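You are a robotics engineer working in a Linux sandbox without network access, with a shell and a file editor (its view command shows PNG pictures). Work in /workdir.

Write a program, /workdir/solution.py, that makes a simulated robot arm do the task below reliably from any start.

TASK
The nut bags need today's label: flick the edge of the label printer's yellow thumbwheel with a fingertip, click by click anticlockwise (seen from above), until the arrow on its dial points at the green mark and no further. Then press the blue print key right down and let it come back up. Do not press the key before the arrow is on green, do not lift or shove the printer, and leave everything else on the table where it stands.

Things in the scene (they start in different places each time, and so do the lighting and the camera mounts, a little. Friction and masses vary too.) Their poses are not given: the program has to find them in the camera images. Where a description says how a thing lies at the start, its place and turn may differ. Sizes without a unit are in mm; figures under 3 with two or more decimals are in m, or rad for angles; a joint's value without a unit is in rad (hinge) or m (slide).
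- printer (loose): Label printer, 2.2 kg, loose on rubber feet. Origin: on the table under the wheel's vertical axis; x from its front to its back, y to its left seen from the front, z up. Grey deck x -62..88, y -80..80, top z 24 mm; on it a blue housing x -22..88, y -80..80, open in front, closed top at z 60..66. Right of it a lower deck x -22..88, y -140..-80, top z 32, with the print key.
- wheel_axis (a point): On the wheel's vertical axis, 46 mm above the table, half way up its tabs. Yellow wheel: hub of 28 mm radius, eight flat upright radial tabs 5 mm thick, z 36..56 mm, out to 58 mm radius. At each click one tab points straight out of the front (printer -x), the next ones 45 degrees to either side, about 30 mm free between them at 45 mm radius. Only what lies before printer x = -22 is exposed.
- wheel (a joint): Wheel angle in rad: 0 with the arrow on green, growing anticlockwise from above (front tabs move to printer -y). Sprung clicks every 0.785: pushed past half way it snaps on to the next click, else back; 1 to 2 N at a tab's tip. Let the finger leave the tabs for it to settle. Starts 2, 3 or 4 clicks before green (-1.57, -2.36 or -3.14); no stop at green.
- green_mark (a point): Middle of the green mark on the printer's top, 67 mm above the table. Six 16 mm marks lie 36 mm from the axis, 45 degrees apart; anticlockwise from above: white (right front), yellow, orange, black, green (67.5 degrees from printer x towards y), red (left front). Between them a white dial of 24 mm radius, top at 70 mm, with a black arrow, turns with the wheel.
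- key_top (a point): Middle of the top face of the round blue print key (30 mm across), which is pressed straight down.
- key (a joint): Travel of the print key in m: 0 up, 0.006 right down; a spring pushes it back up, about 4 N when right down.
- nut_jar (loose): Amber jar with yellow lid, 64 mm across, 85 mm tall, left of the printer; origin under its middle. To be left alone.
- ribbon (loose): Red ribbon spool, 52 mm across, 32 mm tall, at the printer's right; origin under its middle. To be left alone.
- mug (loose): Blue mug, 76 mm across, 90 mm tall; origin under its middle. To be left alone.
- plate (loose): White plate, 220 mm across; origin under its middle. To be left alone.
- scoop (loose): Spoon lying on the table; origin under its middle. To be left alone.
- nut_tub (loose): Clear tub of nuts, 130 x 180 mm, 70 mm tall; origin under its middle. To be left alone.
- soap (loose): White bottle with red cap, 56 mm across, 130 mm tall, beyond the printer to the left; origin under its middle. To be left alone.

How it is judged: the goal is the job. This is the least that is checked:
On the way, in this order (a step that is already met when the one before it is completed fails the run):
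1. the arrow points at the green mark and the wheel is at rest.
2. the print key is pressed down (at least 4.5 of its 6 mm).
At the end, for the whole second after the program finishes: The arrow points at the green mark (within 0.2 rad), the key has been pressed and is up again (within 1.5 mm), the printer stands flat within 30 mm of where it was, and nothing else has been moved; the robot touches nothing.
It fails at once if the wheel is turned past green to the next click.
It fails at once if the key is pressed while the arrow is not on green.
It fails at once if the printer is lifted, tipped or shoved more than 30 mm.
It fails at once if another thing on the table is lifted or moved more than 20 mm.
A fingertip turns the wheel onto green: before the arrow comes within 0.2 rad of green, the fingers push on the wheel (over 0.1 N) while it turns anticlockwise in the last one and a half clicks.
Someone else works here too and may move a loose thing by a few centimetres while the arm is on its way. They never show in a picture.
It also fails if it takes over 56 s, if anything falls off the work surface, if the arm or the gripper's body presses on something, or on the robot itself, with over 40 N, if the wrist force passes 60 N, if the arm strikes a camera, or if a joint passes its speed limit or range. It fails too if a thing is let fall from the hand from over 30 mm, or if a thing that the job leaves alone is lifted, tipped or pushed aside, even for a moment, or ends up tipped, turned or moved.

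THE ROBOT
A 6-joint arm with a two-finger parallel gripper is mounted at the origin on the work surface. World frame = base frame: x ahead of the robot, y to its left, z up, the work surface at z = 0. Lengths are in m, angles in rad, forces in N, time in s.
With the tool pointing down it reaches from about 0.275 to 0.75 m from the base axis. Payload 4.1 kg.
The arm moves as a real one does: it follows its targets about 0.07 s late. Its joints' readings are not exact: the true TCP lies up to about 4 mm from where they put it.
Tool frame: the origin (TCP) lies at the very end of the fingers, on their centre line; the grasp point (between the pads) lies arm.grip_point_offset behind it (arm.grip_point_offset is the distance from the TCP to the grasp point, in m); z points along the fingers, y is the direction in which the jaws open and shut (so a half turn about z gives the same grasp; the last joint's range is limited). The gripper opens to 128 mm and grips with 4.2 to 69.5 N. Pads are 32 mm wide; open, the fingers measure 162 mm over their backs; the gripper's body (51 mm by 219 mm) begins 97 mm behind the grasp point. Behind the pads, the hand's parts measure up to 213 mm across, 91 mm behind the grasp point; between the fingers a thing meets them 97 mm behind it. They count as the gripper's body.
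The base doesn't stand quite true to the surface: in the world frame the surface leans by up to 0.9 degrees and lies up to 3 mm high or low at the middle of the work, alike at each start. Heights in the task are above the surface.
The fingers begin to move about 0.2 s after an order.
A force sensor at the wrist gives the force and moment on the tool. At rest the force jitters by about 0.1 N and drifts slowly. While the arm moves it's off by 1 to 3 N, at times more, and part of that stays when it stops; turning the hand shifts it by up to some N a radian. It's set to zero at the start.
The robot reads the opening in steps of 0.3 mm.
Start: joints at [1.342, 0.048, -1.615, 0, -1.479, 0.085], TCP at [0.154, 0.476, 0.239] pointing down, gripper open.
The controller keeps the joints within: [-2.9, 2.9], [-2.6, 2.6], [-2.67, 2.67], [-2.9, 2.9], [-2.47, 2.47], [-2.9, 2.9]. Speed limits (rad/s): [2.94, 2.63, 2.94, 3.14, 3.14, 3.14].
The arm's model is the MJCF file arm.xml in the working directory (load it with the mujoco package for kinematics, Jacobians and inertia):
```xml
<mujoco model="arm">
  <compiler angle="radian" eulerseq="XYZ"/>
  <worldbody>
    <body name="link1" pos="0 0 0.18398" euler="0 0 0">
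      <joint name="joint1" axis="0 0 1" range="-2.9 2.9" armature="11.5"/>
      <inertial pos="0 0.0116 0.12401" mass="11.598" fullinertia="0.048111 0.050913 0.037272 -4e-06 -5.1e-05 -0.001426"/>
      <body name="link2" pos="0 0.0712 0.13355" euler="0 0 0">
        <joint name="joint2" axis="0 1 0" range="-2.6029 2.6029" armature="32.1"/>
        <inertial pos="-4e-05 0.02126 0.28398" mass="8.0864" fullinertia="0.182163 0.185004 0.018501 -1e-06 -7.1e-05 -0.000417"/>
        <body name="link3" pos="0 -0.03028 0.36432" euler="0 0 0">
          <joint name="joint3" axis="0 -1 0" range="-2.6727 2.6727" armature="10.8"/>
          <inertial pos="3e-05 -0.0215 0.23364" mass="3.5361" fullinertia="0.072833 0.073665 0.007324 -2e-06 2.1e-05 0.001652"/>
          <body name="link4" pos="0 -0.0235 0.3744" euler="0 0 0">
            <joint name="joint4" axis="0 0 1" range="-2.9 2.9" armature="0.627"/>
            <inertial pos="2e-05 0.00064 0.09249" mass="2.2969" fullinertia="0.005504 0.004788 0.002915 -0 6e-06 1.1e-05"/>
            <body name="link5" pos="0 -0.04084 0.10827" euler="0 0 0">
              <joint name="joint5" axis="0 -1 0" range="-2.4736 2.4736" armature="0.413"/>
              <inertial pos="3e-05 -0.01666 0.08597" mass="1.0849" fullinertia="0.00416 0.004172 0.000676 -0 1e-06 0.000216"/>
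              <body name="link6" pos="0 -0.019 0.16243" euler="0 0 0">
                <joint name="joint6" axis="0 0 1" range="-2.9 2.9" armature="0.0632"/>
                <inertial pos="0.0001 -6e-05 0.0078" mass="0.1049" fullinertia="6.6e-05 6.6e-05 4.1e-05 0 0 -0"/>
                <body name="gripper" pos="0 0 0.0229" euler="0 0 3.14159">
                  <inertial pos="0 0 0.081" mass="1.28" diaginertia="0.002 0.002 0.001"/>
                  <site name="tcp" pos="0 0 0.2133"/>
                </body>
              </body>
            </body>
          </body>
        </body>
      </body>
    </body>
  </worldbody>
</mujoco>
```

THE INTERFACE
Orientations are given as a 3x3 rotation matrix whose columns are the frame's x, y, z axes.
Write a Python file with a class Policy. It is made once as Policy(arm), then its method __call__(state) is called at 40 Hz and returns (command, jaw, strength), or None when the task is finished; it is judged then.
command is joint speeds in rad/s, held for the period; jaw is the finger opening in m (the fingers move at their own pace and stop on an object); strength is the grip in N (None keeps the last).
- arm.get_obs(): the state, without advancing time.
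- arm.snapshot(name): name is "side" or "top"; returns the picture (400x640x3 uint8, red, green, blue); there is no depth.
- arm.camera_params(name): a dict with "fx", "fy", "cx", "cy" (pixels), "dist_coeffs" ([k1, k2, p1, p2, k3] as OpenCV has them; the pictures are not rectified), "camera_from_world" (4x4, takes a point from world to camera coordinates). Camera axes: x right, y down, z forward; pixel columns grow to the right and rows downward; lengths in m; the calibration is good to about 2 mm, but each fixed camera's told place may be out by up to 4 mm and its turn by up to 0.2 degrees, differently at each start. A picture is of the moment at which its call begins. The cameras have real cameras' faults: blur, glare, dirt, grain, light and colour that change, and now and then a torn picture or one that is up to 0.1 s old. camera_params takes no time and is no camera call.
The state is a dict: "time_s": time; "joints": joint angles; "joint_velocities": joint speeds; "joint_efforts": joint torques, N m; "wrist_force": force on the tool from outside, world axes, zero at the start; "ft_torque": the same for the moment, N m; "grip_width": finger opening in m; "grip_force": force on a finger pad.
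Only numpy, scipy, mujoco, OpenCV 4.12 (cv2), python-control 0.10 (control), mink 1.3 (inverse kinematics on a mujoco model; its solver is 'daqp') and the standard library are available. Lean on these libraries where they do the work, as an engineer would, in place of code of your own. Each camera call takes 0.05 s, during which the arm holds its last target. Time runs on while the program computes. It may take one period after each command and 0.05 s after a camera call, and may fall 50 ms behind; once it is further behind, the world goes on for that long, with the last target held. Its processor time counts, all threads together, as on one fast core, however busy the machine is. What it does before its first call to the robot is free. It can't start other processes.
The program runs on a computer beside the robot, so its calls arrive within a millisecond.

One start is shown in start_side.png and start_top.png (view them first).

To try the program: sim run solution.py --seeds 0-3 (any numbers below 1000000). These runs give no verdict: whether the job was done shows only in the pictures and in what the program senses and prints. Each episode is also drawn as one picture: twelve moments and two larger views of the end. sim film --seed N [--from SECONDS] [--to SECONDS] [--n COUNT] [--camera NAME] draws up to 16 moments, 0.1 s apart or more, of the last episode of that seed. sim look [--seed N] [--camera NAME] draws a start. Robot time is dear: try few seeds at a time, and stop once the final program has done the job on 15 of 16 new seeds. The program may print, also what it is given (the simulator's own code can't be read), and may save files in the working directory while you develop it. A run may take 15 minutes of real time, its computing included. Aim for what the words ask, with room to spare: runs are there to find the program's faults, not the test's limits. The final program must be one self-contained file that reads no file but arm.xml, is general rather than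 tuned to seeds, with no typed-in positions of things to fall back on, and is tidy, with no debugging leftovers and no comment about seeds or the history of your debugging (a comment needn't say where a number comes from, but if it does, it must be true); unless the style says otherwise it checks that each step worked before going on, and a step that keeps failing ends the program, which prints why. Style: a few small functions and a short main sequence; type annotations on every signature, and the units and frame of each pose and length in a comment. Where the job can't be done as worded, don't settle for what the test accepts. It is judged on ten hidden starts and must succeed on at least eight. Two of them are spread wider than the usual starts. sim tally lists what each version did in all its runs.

View /workdir/start_side.png

View /workdir/start_top.png

```bash
cd /workdir; ls -la; cat arm.xml | head -50; sim --help; sim run --help; sim look --help; sim film --help; nproc
```

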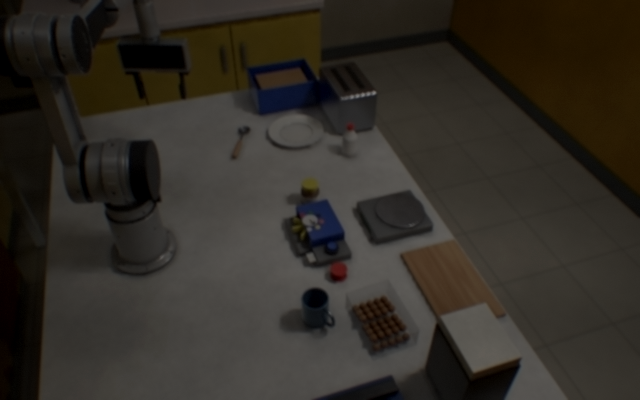

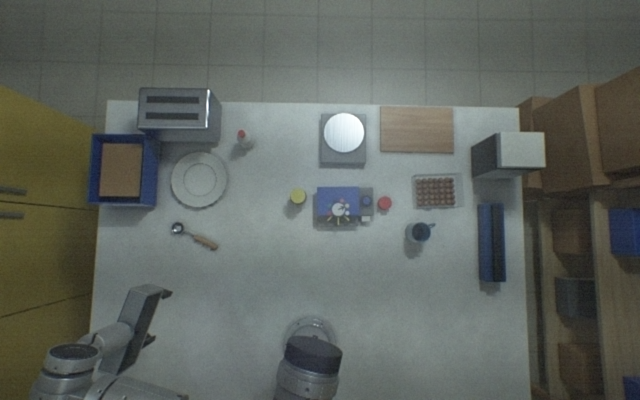

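```text
total 532
drwxr-xr-x  3 agent agent   4096 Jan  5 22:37 .
drwxr-xr-x 23 root  root    4096 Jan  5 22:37 ..
-rw-r--r--  1 agent agent   2093 Jan  1  1970 arm.xml
drwxr-xr-x  2 agent agent   4096 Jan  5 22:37 pics
-rw-r--r--  1 agent agent 232201 Jan  1  1970 start_side.png
-rw-r--r--  1 agent agent 293489 Jan  1  1970 start_top.png
<mujoco model="arm">
  <compiler angle="radian" eulerseq="XYZ"/>
  <worldbody>
    <body name="link1" pos="0 0 0.18398" euler="0 0 0">
      <joint name="joint1" axis="0 0 1" range="-2.9 2.9" armature="11.5"/>
      <inertial pos="0 0.0116 0.12401" mass="11.598" fullinertia="0.048111 0.050913 0.037272 -4e-06 -5.1e-05 -0.001426"/>
      <body name="link2" pos="0 0.0712 0.13355" euler="0 0 0">
        <joint name="joint2" axis="0 1 0" range="-2.6029 2.6029" armature="32.1"/>
        <inertial pos="-4e-05 0.02126 0.28398" mass="8.0864" fullinertia="0.182163 0.185004 0.018501 -1e-06 -7.1e-05 -0.000417"/>
        <body name="link3" pos="0 -0.03028 0.36432" euler="0 0 0">
          <joint name="joint3" axis="0 -1 0" range="-2.6727 2.6727" armature="10.8"/>
          <inertial pos="3e-05 -0.0215 0.23364" mass="3.5361" fullinertia="0.072833 0.073665 0.007324 -2e-06 2.1e-05 0.001652"/>
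          <body name="link4" pos="0 -0.0235 0.3744" euler="0 0 0">
            <joint name="joint4" axis="0 0 1" range="-2.9 2.9" armature="0.627"/>
            <inertial pos="2e-05 0.00064 0.09249" mass="2.2969" fullinertia="0.005504 0.004788 0.002915 -0 6e-06 1.1e-05"/>
            <body name="link5" pos="0 -0.04084 0.10827" euler="0 0 0">
              <joint name="joint5" axis="0 -1 0" range="-2.4736 2.4736" armature="0.413"/>
              <inertial pos="3e-05 -0.01666 0.08597" mass="1.0849" fullinertia="0.00416 0.004172 0.000676 -0 1e-06 0.000216"/>
              <body name="link6" pos="0 -0.019 0.16243" euler="0 0 0">
                <joint name="joint6" axis="0 0 1" range="-2.9 2.9" armature="0.0632"/>
                <inertial pos="0.0001 -6e-05 0.0078" mass="0.1049" fullinertia="6.6e-05 6.6e-05 4.1e-05 0 0 -0"/>
                <body name="gripper" pos="0 0 0.0229" euler="0 0 3.14159">
                  <inertial pos="0 0 0.081" mass="1.28" diaginertia="0.002 0.002 0.001"/>
                  <site name="tcp" pos="0 0 0.2133"/>
                </body>
              </body>
            </body>
          </body>
        </body>
      </body>
    </body>
  </worldbody>
</mujoco>usage: sim [-h] {run,look,film,tally} ...

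positional arguments:
  {run,look,film,tally}

options:
  -h, --help            show this help message and exit
usage: sim run [-h] [--seeds SEEDS] [--film] program

positional arguments:
  program

options:
  -h, --help     show this help message and exit
  --seeds SEEDS
  --film
usage: sim look [-h] [--seed SEED] [--camera CAMERA]

options:
  -h, --help       show this help message and exit
  --seed SEED
  --camera CAMERA
usage: sim film [-h] [--seed SEED] [--from START] [--to STOP] [--n N]
                [--camera CAMERA]

options:
  -h, --help       show this help message and exit
  --seed SEED
  --from START
  --to STOP
  --n N
  --camera CAMERA
4
```

```bash
cd /workdir; mkdir -p data; cat > grab.py <<'E'
import numpy as np, pickle, os, time
class Policy:
    def __init__(s, arm): s.arm=arm
    def __call__(s, st):
        d={'st':st,'off':s.arm.grip_point_offset}
        for c in ('top','side'):
            d[c]=[s.arm.snapshot(c) for _ in range(5)]; d[c+'_p']=s.arm.camera_params(c)
        n='data/g_%d.pkl'%(abs(int(np.array(d['top_p']['camera_from_world'])[0,3]*1e7)))
        pickle.dump(d,open(n,'wb')); print(n, d['top_p'], d['side_p'], d['off'],st)
        return None
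E
time sim run grab.py --seeds 0-7; ls pics data
```

```text
seed 0: ran (1.8 s)
  peaks (forces smoothed over 0.04 s; joint_speed as a share of its limit): {'wrist_N': 0.05, 'joint_speed': 0.0}
  printed:
    data/g_208851.pkl {'fx': 352.43333333333334, 'fy': 352.43333333333334, 'cx': 319.5, 'cy': 199.5, 'dist_coeffs': array([-0.05,  0.06,  0.  ,  0.  ,  0.  ]), 'camera_from_world': array([[-5.91571838e-03, -9.99982368e-01, -5.17719450e-04,
            -2.08851359e-02],
           [-9.95147380e-01,  5.93796481e-03, -9.82162532e-02,
             5.70049871e-01],
           [ 9.82175956e-02, -6.58125403e-05, -9.95164961e-01,
             1.31619516e+00],
           [ 0.00000000e+00,  0.00000000e+00,  0.00000000e+00,
             1.00000000e+00]])} {'fx': 534.53, 'fy': 534.53, 'cx': 319.5, 'cy': 199.5, 'dist_coeffs': array([0., 0., 0., 0., 0.]), 'camera_from_world': array([[ 9.55447814e-01, -2.95159815e-01, -3.97617735e-04,
            -5.49268157e-01],
           [-1.99034687e-01, -6.43289800e-01, -7.39299281e-01,
             1.48941836e-01],
           [ 2.17955656e-01,  7.06441022e-01, -6.73376875e-01,
             1.66522495e+00],
           [ 0.00000000e+00,  0.00000000e+00,  0.00000000e+00,
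             1.00000000e+00]])} 0.0115 {'time_s': 0.0, 'joints': array([ 1.34189471e+00,  4.85708923e-02, -1.61558988e+00,  8.84367490e-05,
           -1.47894304e+00,  8.48748841e-02]), 'joint_velocities': array([ 0.00133915, -0.00080765, -0.00204713, -0.00098346, -0.00248816,
            0.00021018]), 'joint_efforts': array([-2.50679330e-01, -3.29307000e+01,  3.02829090e+01, -1.43237394e+00,
            4.64999081e-02,  1.70416333e-03]), 'wrist_force': array([0., 0., 0.]), 'ft_torque': array([-3.75765233e-05, -5.28713688e-04,  3.19824408e-04]), 'grip_force': 0.0, 'grip_width': 0.128366}
seed 1: ran (1.8 s)
  peaks (forces smoothed over 0.04 s; joint_speed as a share of its limit): {'wrist_N': 0.05, 'joint_speed': 0.0}
  printed:
    data/g_1647.pkl {'fx': 352.43333333333334, 'fy': 352.43333333333334, 'cx': 319.5, 'cy': 199.5, 'dist_coeffs': array([-0.05,  0.06,  0.  ,  0.  ,  0.  ]), 'camera_from_world': array([[-2.01683976e-02, -9.99787116e-01, -4.35421627e-03,
             1.64728261e-04],
           [-9.94146307e-01,  2.05165850e-02, -1.06076338e-01,
             5.68141401e-01],
           [ 1.06143090e-01,  2.18933825e-03, -9.94348456e-01,
             1.33587326e+00],
           [ 0.00000000e+00,  0.00000000e+00,  0.00000000e+00,
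             1.00000000e+00]])} {'fx': 534.53, 'fy': 534.53, 'cx': 319.5, 'cy': 199.5, 'dist_coeffs': array([0., 0., 0., 0., 0.]), 'camera_from_world': array([[ 0.9475293 , -0.31845045, -0.02788432, -0.53747521],
           [-0.2358829 , -0.63764263, -0.7333288 ,  0.17524713],
           [ 0.21574866,  0.70142796, -0.67930209,  1.66627675],
           [ 0.        ,  0.        ,  0.        ,  1.        ]])} 0.0115 {'time_s': 0.0, 'joints': array([ 1.34190642e+00,  4.85816194e-02, -1.61560621e+00,  7.67857197e-05,
           -1.47893973e+00,  8.49058444e-02]), 'joint_velocities': array([-4.57407421e-04,  4.58795772e-04, -1.66395852e-03, -1.03303178e-05,
            2.51111054e-03,  2.47702386e-03]), 'joint_efforts': array([-2.49746976e-01, -3.29363379e+01,  3.02850369e+01, -1.43173544e+00,
            5.12509740e-02,  3.98817436e-03]), 'wrist_force': array([0., 0., 0.]), 'ft_torque': array([0.00612809, 0.00408516, 0.00230913]), 'grip_force': 0.0, 'grip_width': 0.128366}
seed 2: ran (1.8 s)
  peaks (forces smoothed over 0.04 s; joint_speed as a share of its limit): {'wrist_N': 0.05, 'joint_speed': 0.0}
  printed:
    data/g_328046.pkl {'fx': 352.43333333333334, 'fy': 352.43333333333334, 'cx': 319.5, 'cy': 199.5, 'dist_coeffs': array([-0.05,  0.06,  0.  ,  0.  ,  0.  ]), 'camera_from_world': array([[ 0.01504846, -0.99965774,  0.02139948, -0.03280462],
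           [-0.99467768, -0.01714839, -0.10159844,  0.57186886],
           [ 0.10193063, -0.01975668, -0.9945953 ,  1.34007224],
           [ 0.        ,  0.        ,  0.        ,  1.        ]])} {'fx': 534.53, 'fy': 534.53, 'cx': 319.5, 'cy': 199.5, 'dist_coeffs': array([0., 0., 0., 0., 0.]), 'camera_from_world': array([[ 0.95106267, -0.30899162,  0.00199561, -0.55905341],
           [-0.21160715, -0.65599666, -0.72449347,  0.15346295],
           [ 0.22517153,  0.68861641, -0.68927877,  1.67504637],
           [ 0.        ,  0.        ,  0.        ,  1.        ]])} 0.0115 {'time_s': 0.0, 'joints': array([ 1.34192217e+00,  4.85820200e-02, -1.61559868e+00,  8.73452274e-05,
           -1.47895247e+00,  8.49152349e-02]), 'joint_velocities': array([-0.00078138, -0.00116325,  0.00220664,  0.00103515,  0.00125227,
           -0.00170013]), 'joint_efforts': array([-2.50663884e-01, -3.29401278e+01,  3.02827410e+01, -1.43245965e+00,
            4.68900344e-02, -3.11267066e-03]), 'wrist_force': array([0., 0., 0.]), 'ft_torque': array([-9.40731693e-05,  8.90277925e-04,  6.71352754e-04]), 'grip_force': 0.0, 'grip_width': 0.128366}
seed 3: ran (1.8 s)
  peaks (forces smoothed over 0.04 s; joint_speed as a share of its limit): {'wrist_N': 0.05, 'joint_speed': 0.0}
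  printed:
    data/g_97666.pkl {'fx': 352.43333333333334, 'fy': 352.43333333333334, 'cx': 319.5, 'cy': 199.5, 'dist_coeffs': array([-0.05,  0.06,  0.  ,  0.  ,  0.  ]), 'camera_from_world': array([[ 0.02321658, -0.99967978, -0.01006623, -0.00976666],
           [-0.9968503 , -0.02238477, -0.07608156,  0.5502593 ],
           [ 0.07583186,  0.01180088, -0.99705079,  1.35505703],
           [ 0.        ,  0.        ,  0.        ,  1.        ]])} {'fx': 534.53, 'fy': 534.53, 'cx': 319.5, 'cy': 199.5, 'dist_coeffs': array([0., 0., 0., 0., 0.]), 'camera_from_world': array([[ 9.51993913e-01, -3.06116253e-01,  6.54875584e-04,
            -5.37372437e-01],
           [-2.07023686e-01, -6.45397912e-01, -7.35256914e-01,
             1.52774909e-01],
           [ 2.25496747e-01,  6.99824532e-01, -6.77788198e-01,
             1.65020948e+00],
           [ 0.00000000e+00,  0.00000000e+00,  0.00000000e+00,
             1.00000000e+00]])} 0.0115 {'time_s': 0.0, 'joints': array([ 1.34191082e+00,  4.85799139e-02, -1.61561037e+00,  8.60150387e-05,
           -1.47892398e+00,  8.48996769e-02]), 'joint_velocities': array([-0.00120923,  0.00129888,  0.00083886,  0.0015523 , -0.00083515,
           -0.00109003]), 'joint_efforts': array([-2.54262389e-01, -3.29464952e+01,  3.02817724e+01, -1.42763608e+00,
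            4.89189035e-02, -6.32191029e-04]), 'wrist_force': array([0., 0., 0.]), 'ft_torque': array([-0.00482431,  0.00075562,  0.00367769]), 'grip_force': 0.0, 'grip_width': 0.128366}
seed 4: ran (1.8 s)
  peaks (forces smoothed over 0.04 s; joint_speed as a share of its limit): {'wrist_N': 0.05, 'joint_speed': 0.0}
  printed:
    data/g_125898.pkl {'fx': 352.43333333333334, 'fy': 352.43333333333334, 'cx': 319.5, 'cy': 199.5, 'dist_coeffs': array([-0.05,  0.06,  0.  ,  0.  ,  0.  ]), 'camera_from_world': array([[ 0.01321695, -0.99980702, -0.01453402, -0.01258987],
           [-0.99398134, -0.01155632, -0.10893823,  0.57256965],
           [ 0.10874925,  0.01588637, -0.99394226,  1.33873791],
           [ 0.        ,  0.        ,  0.        ,  1.        ]])} {'fx': 534.53, 'fy': 534.53, 'cx': 319.5, 'cy': 199.5, 'dist_coeffs': array([0., 0., 0., 0., 0.]), 'camera_from_world': array([[ 0.96339974, -0.26798518, -0.00669981, -0.52716812],
           [-0.18713311, -0.654423  , -0.73260612,  0.14053318],
           [ 0.19194308,  0.7070463 , -0.68061985,  1.70479487],
           [ 0.        ,  0.        ,  0.        ,  1.        ]])} 0.0115 {'time_s': 0.0, 'joints': array([ 1.34190918e+00,  4.85821121e-02, -1.61560199e+00,  9.54005257e-05,
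           -1.47893729e+00,  8.48988790e-02]), 'joint_velocities': array([-0.00024393,  0.00061602, -0.00018441, -0.00106186, -0.00152101,
            0.00082816]), 'joint_efforts': array([-2.51413695e-01, -3.29434637e+01,  3.02817531e+01, -1.43075465e+00,
            4.30449732e-02, -2.36838502e-03]), 'wrist_force': array([0., 0., 0.]), 'ft_torque': array([ 0.00085579, -0.00160062,  0.00749012]), 'grip_force': 0.0, 'grip_width': 0.128366}
seed 5: ran (1.8 s)
  peaks (forces smoothed over 0.04 s; joint_speed as a share of its limit): {'wrist_N': 0.05, 'joint_speed': 0.0}
  printed:
    data/g_130797.pkl {'fx': 352.43333333333334, 'fy': 352.43333333333334, 'cx': 319.5, 'cy': 199.5, 'dist_coeffs': array([-0.05,  0.06,  0.  ,  0.  ,  0.  ]), 'camera_from_world': array([[-0.01472181, -0.99981086,  0.0127089 , -0.01307974],
           [-0.99549418,  0.01346515, -0.09386175,  0.55947421],
           [ 0.09367287, -0.01403345, -0.99550412,  1.33321436],
           [ 0.        ,  0.        ,  0.        ,  1.        ]])} {'fx': 534.53, 'fy': 534.53, 'cx': 319.5, 'cy': 199.5, 'dist_coeffs': array([0., 0., 0., 0., 0.]), 'camera_from_world': array([[ 0.94566551, -0.32401526, -0.02703433, -0.53092376],
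           [-0.23699423, -0.62998146, -0.73956548,  0.19020283],
           [ 0.22259938,  0.70578854, -0.67254149,  1.6706263 ],
           [ 0.        ,  0.        ,  0.        ,  1.        ]])} 0.0115 {'time_s': 0.0, 'joints': array([ 1.34191170e+00,  4.85697009e-02, -1.61560503e+00,  6.81651495e-05,
           -1.47893507e+00,  8.48841715e-02]), 'joint_velocities': array([ 0.00074596,  0.00274267, -0.00071204, -0.00222099,  0.00047878,
            0.00016933]), 'joint_efforts': array([-2.50988416e-01, -3.29513437e+01,  3.02774467e+01, -1.42877299e+00,
            4.18910202e-02,  1.98604296e-03]), 'wrist_force': array([0., 0., 0.]), 'ft_torque': array([-0.00720842, -0.00253528, -0.00061498]), 'grip_force': 0.0, 'grip_width': 0.128366}
seed 6: ran (1.8 s)
  peaks (forces smoothed over 0.04 s; joint_speed as a share of its limit): {'wrist_N': 0.05, 'joint_speed': 0.0}
  printed:
    data/g_334961.pkl {'fx': 352.43333333333334, 'fy': 352.43333333333334, 'cx': 319.5, 'cy': 199.5, 'dist_coeffs': array([-0.05,  0.06,  0.  ,  0.  ,  0.  ]), 'camera_from_world': array([[ 1.19312410e-02, -9.99928780e-01, -2.82037068e-04,
            -3.34961647e-02],
           [-9.96445517e-01, -1.18661548e-02, -8.33998017e-02,
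             5.73102658e-01],
           [ 8.33905154e-02,  1.27609770e-03, -9.96516128e-01,
             1.33747981e+00],
           [ 0.00000000e+00,  0.00000000e+00,  0.00000000e+00,
             1.00000000e+00]])} {'fx': 534.53, 'fy': 534.53, 'cx': 319.5, 'cy': 199.5, 'dist_coeffs': array([0., 0., 0., 0., 0.]), 'camera_from_world': array([[ 0.96215562, -0.27207606,  0.01520472, -0.54263952],
           [-0.17212719, -0.65006302, -0.74012857,  0.14434555],
           [ 0.21125529,  0.70950172, -0.67229347,  1.67755445],
           [ 0.        ,  0.        ,  0.        ,  1.        ]])} 0.0115 {'time_s': 0.0, 'joints': array([ 1.34189366e+00,  4.85677783e-02, -1.61560545e+00,  8.09934979e-05,
           -1.47895636e+00,  8.49132146e-02]), 'joint_velocities': array([-0.00136444,  0.00224072,  0.00074594, -0.00126699, -0.00115423,
            0.00102198]), 'joint_efforts': array([-2.52750640e-01, -3.29439175e+01,  3.02824565e+01, -1.42672551e+00,
            5.10047763e-02,  1.90692293e-03]), 'wrist_force': array([0., 0., 0.]), 'ft_torque': array([ 0.00089159, -0.00482399,  0.00332632]), 'grip_force': 0.0, 'grip_width': 0.128366}
seed 7: ran (1.8 s)
  peaks (forces smoothed over 0.04 s; joint_speed as a share of its limit): {'wrist_N': 0.05, 'joint_speed': 0.0}
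  printed:
    data/g_159809.pkl {'fx': 352.43333333333334, 'fy': 352.43333333333334, 'cx': 319.5, 'cy': 199.5, 'dist_coeffs': array([-0.05,  0.06,  0.  ,  0.  ,  0.  ]), 'camera_from_world': array([[ 0.02873693, -0.99949278, -0.0137252 , -0.01598098],
           [-0.99376735, -0.02708741, -0.10813291,  0.56533304],
           [ 0.10770628,  0.01674706, -0.9940417 ,  1.31903862],
           [ 0.        ,  0.        ,  0.        ,  1.        ]])} {'fx': 534.53, 'fy': 534.53, 'cx': 319.5, 'cy': 199.5, 'dist_coeffs': array([0., 0., 0., 0., 0.]), 'camera_from_world': array([[ 0.94930291, -0.31298985, -0.02934845, -0.51882838],
           [-0.2328327 , -0.63730331, -0.73459746,  0.1636723 ],
           [ 0.21121769,  0.70418878, -0.67786816,  1.68993009],
           [ 0.        ,  0.        ,  0.        ,  1.        ]])} 0.0115 {'time_s': 0.0, 'joints': array([ 1.34189795e+00,  4.85825114e-02, -1.61560795e+00,  6.36701490e-05,
           -1.47893720e+00,  8.48879620e-02]), 'joint_velocities': array([-9.95968502e-04,  9.89624160e-05,  6.91814960e-04,  3.31763924e-04,
            1.83229581e-03, -1.29155386e-03]), 'joint_efforts': array([-2.51525335e-01, -3.29390701e+01,  3.02789716e+01, -1.42262522e+00,
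            4.35956167e-02, -5.99483439e-03]), 'wrist_force': array([0., 0., 0.]), 'ft_torque': array([ 0.00568471, -0.00198145, -0.00524871]), 'grip_force': 0.0, 'grip_width': 0.128366}
8 run
data:
g_125898.pkl
g_130797.pkl
g_159809.pkl
g_1647.pkl
g_208851.pkl
g_328046.pkl
g_334961.pkl
g_97666.pkl

pics:

real	0m9.006s
user	0m0.010s
sys	0m0.010s
```

```bash
cd /workdir; i=0; for n in 208851 1647 328046 97666 125898 130797 334961 159809; do mv data/g_$n.pkl data/s$i.pkl; i=$((i+1)); done
cat > view.py <<'E'
import pickle,numpy as np,cv2
def proj(p,X):
    T=p['camera_from_world'];K=np.array([[p['fx'],0,p['cx']],[0,p['fy'],p['cy']],[0,0,1]])
    return cv2.projectPoints(np.array(X,float).reshape(-1,3),cv2.Rodrigues(T[:3,:3])[0],T[:3,3],K,p['dist_coeffs'])[0].reshape(-1,2)
if __name__=='__main__':
  for c in('top','side'):
    t=[];f=[]
    for i in range(8):
        d=pickle.load(open(f'data/s{i}.pkl','rb'))
        im=np.median(d[c],0).astype(np.uint8); f.append(d[c][0])
        u,v=proj(d[c+'_p'],[.53,-.1,.04])[0].astype(int)
        cr=im[v-55:v+55,u-55:u+55]; cr=np.clip(cr*(230/np.percentile(cr,99)),0,255).astype(np.uint8)
        t.append(cv2.resize(cr,None,fx=4,fy=4,interpolation=cv2.INTER_CUBIC))
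    cv2.imwrite(f'v_{c}.png',np.vstack([np.hstack(t[:4]),np.hstack(t[4:])])[...,::-1])
    cv2.imwrite(f'f_{c}.png',np.vstack([np.hstack(f[k:k+2]) for k in (0,2,4,6)])[...,::-1])
E
python3 view.py
```

View /workdir/v_top.png

View /workdir/v_side.png

View /workdir/f_top.png

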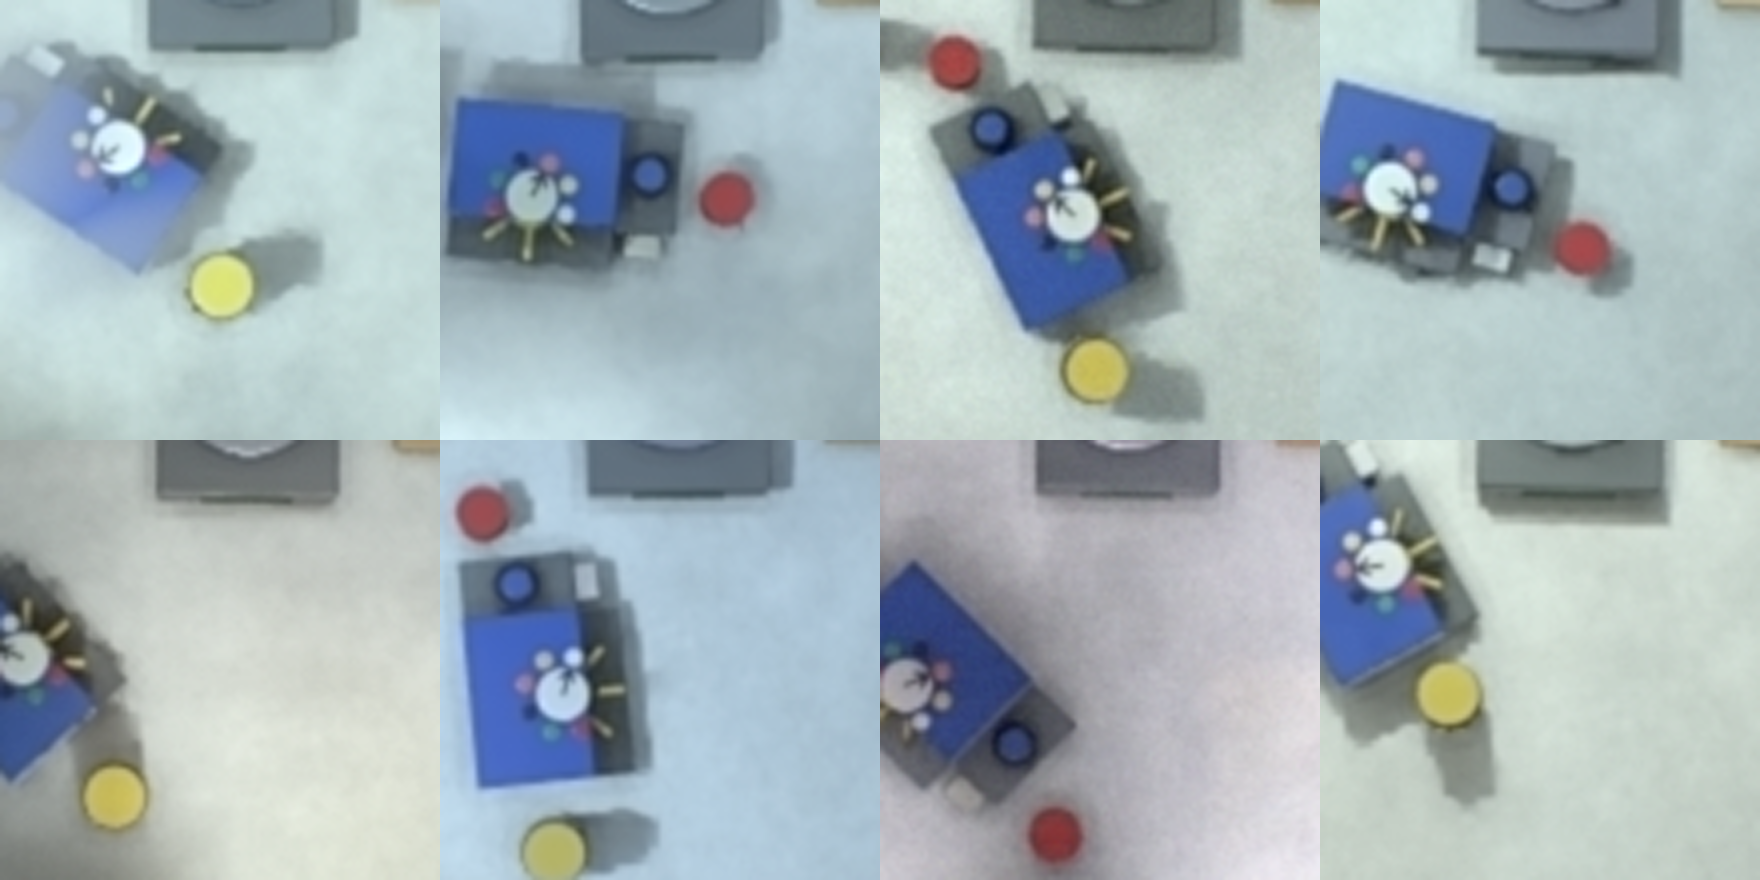

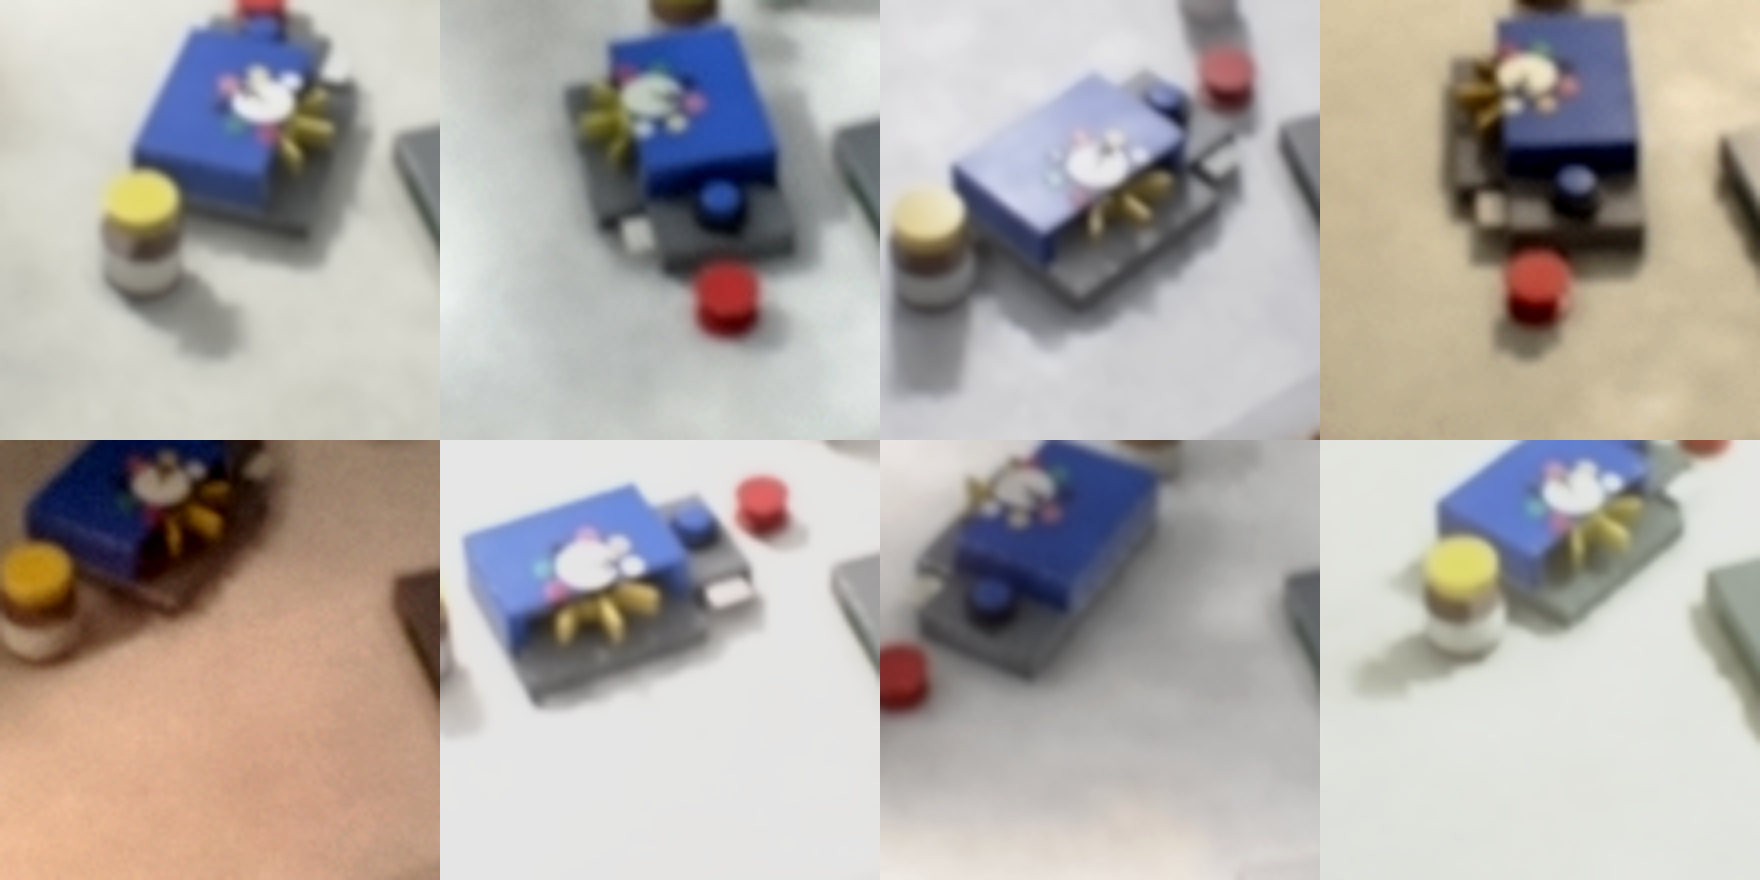

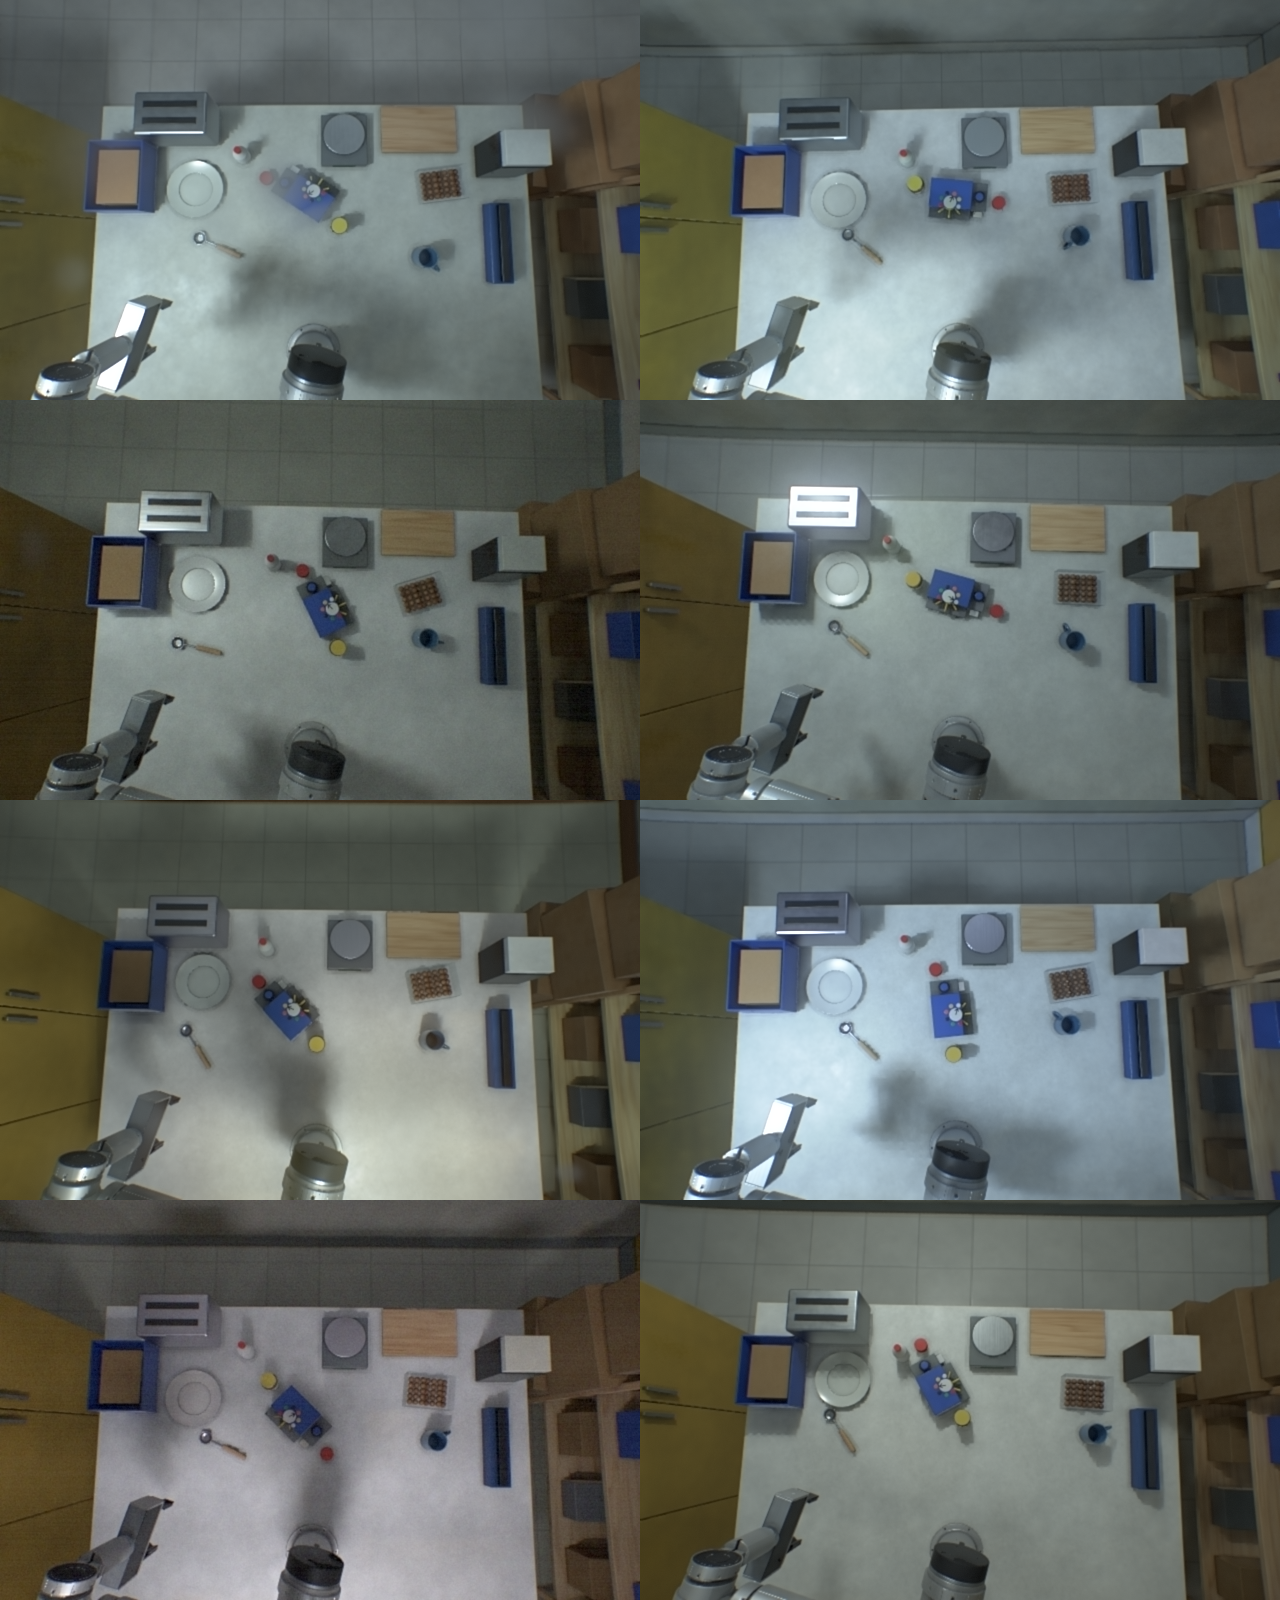

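```bash
cd /workdir; cat > p1.py <<'E'
import pickle,numpy as np,cv2,time
from scipy.optimize import least_squares
def project(p,X):
    T=p['camera_from_world'];c=X@T[:3,:3].T+T[:3,3];n=c[...,:2]/c[...,2:];r=(n*n).sum(-1,keepdims=True);k=p['dist_coeffs']
    return (n*(1+k[0]*r+k[1]*r*r)*[p['fx'],p['fy']]+[p['cx'],p['cy']]).astype(np.float32)
def grid(x0,x1,y0,y1,s,z):
    x,y=np.meshgrid(np.arange(x0,x1+s/2,s),np.arange(y0,y1+s/2,s),indexing='ij');return np.stack([x,y,x*0+z],-1)
def world(ps,X):
    c,s=np.cos(ps[2]),np.sin(ps[2]);return X@np.array([[c,s,0],[-s,c,0],[0,0,1]])+[ps[0],ps[1],0]
MARK=[(.9,.9,.9),(.85,.75,.55),(.85,.45,.5),(.05,.07,.25),(.15,.6,.5),(.7,.15,.3)]
def paint(P):
    x,y=P[...,0]*1e3,P[...,1]*1e3;im=np.full(P.shape,.55,np.float32)
    im[(x>-62)&(x<88)&(abs(y)<80)]=.25; im[(x>-22)&(x<88)&(y<0)&(y>-140)]=.3
    for a in np.radians([135,180,225]):
        u=x*np.cos(a)+y*np.sin(a);v=-x*np.sin(a)+y*np.cos(a);im[(u>0)&(u<58)&(abs(v)<2.5)]=(.9,.75,.2)
    im[(x>-22)&(x<88)&(abs(y)<80)]=(.15,.3,.75)
    for k,c in enumerate(MARK):
        a=np.radians(67.5+45*(k-4));im[np.hypot(x-36*np.cos(a),y-36*np.sin(a))<8]=c
    im[np.hypot(x,y)<24]=.9
    return im
def hp(im,s): return im-cv2.GaussianBlur(im,(0,0),s)
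def samp(im,p,X): return cv2.remap(im,project(p,X),None,cv2.INTER_CUBIC)
def search(im,p):
    G=grid(.15,.9,-.6,.6,.004,.067);R=hp(samp(im,p,G),6);g=grid(-.1,.1,-.1,.1,.004,0);b=[]
    for a in np.radians(np.arange(0,360,10)):
        t=hp(cv2.GaussianBlur(paint(world((0,0,-a),g)),(0,0),.8),6)
        _,m,_,(j,i)=cv2.minMaxLoc(cv2.matchTemplate(R,t,cv2.TM_CCOEFF_NORMED));b.append((m,*G[i+25,j+25,:2],a))
    return max(b)
g=grid(-.03,.06,-.06,.06,.0015,.067);T=hp(cv2.GaussianBlur(paint(g),(0,0),2),8)
M=(np.hypot(g[...,0],g[...,1])>.026)&(g[...,0]>-.02)
def refine(im,p,ps):
    A=np.linalg.qr(np.c_[T[M],np.ones(M.sum())])[0]
    def res(d):
        v=hp(samp(im,p,world(ps+(d-1)*[.01,.01,.2],g)),8)[M];return ((v-A@(A.T@v))/np.linalg.norm(v-v.mean(0))).ravel()
    r=least_squares(res,np.ones(3),diff_step=.04,max_nfev=12);return ps+(r.x-1)*[.01,.01,.2],np.sqrt(1-2*r.cost)
if __name__=='__main__':
  out=[];P={}
  for i in range(8):
    d=pickle.load(open(f'data/s{i}.pkl','rb'))
    for c in('top','side'):
        im=np.median(d[c],0).astype(np.float32);p=d[c+'_p'];t=time.time();b=search(im,p);t1=time.time();ps,s=refine(im,p,np.array(b[1:]))
        print(i,c,np.round(b,3),ps.round(4),round(s,3),round(t1-t,2),round(time.time()-t1,2));P[i,c]=ps
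        if c=='top':
            v=samp(im,p,world(ps,grid(-.08,.1,-.16,.1,.0006,.067)))[::-1,::-1];out.append(np.clip(v*240/v.max(),0,255).astype(np.uint8))
  cv2.imwrite('r.png',np.vstack([np.hstack(out[:4]),np.hstack(out[4:])])[...,::-1]);pickle.dump(P,open('P.pkl','wb'))
E
python3 p1.py
```

View /workdir/r.png

```text
0 top [ 0.671  0.602 -0.004  2.618] [ 6.0040e-01 -1.0000e-03  2.5578e+00] 0.926 0.23 0.02
0 side [ 0.53   0.594 -0.004  2.618] [ 5.9420e-01 -2.4000e-03  2.5626e+00] 0.834 0.22 0.02
1 top [0.722 0.554 0.024 6.109] [0.5567 0.0264 6.1678] 0.955 0.22 0.02
1 side [0.573 0.558 0.012 6.109] [0.5606 0.0141 6.1428] 0.81 0.22 0.02
2 top [ 0.708  0.534 -0.072  2.094] [ 0.5358 -0.0693  2.0365] 0.957 0.22 0.02
2 side [0.383 0.734 0.104 5.934] [0.743  0.1126 5.9643] 0.411 0.22 0.03
3 top [0.636 0.558 0.044 6.109] [0.5603 0.0453 6.034 ] 0.95 0.22 0.03
3 side [0.535 0.562 0.04  5.934] [0.5611 0.0411 6.0014] 0.831 0.22 0.02
4 top [0.748 0.53  0.092 2.269] [0.5305 0.0932 2.3234] 0.945 0.22 0.02
4 side [0.484 0.53  0.096 2.269] [0.529  0.0968 2.3217] 0.82 0.22 0.02
5 top [ 0.721  0.502 -0.004  1.745] [ 0.5009 -0.0033  1.6648] 0.941 0.22 0.02
5 side [ 0.513  0.498 -0.004  1.571] [0.5015 0.0029 1.6343] 0.775 0.22 0.02
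6 top [0.743 0.506 0.088 5.585] [0.5068 0.0859 5.5098] 0.954 0.22 0.02
6 side [0.398 0.574 0.496 4.538] [0.5742 0.4962 4.5418] 0.138 0.22 0.02
7 top [0.702 0.614 0.056 2.094] [0.6153 0.0554 2.0974] 0.958 0.22 0.02
7 side [0.528 0.61  0.056 2.094] [0.6123 0.0602 2.0955] 0.797 0.22 0.02
```

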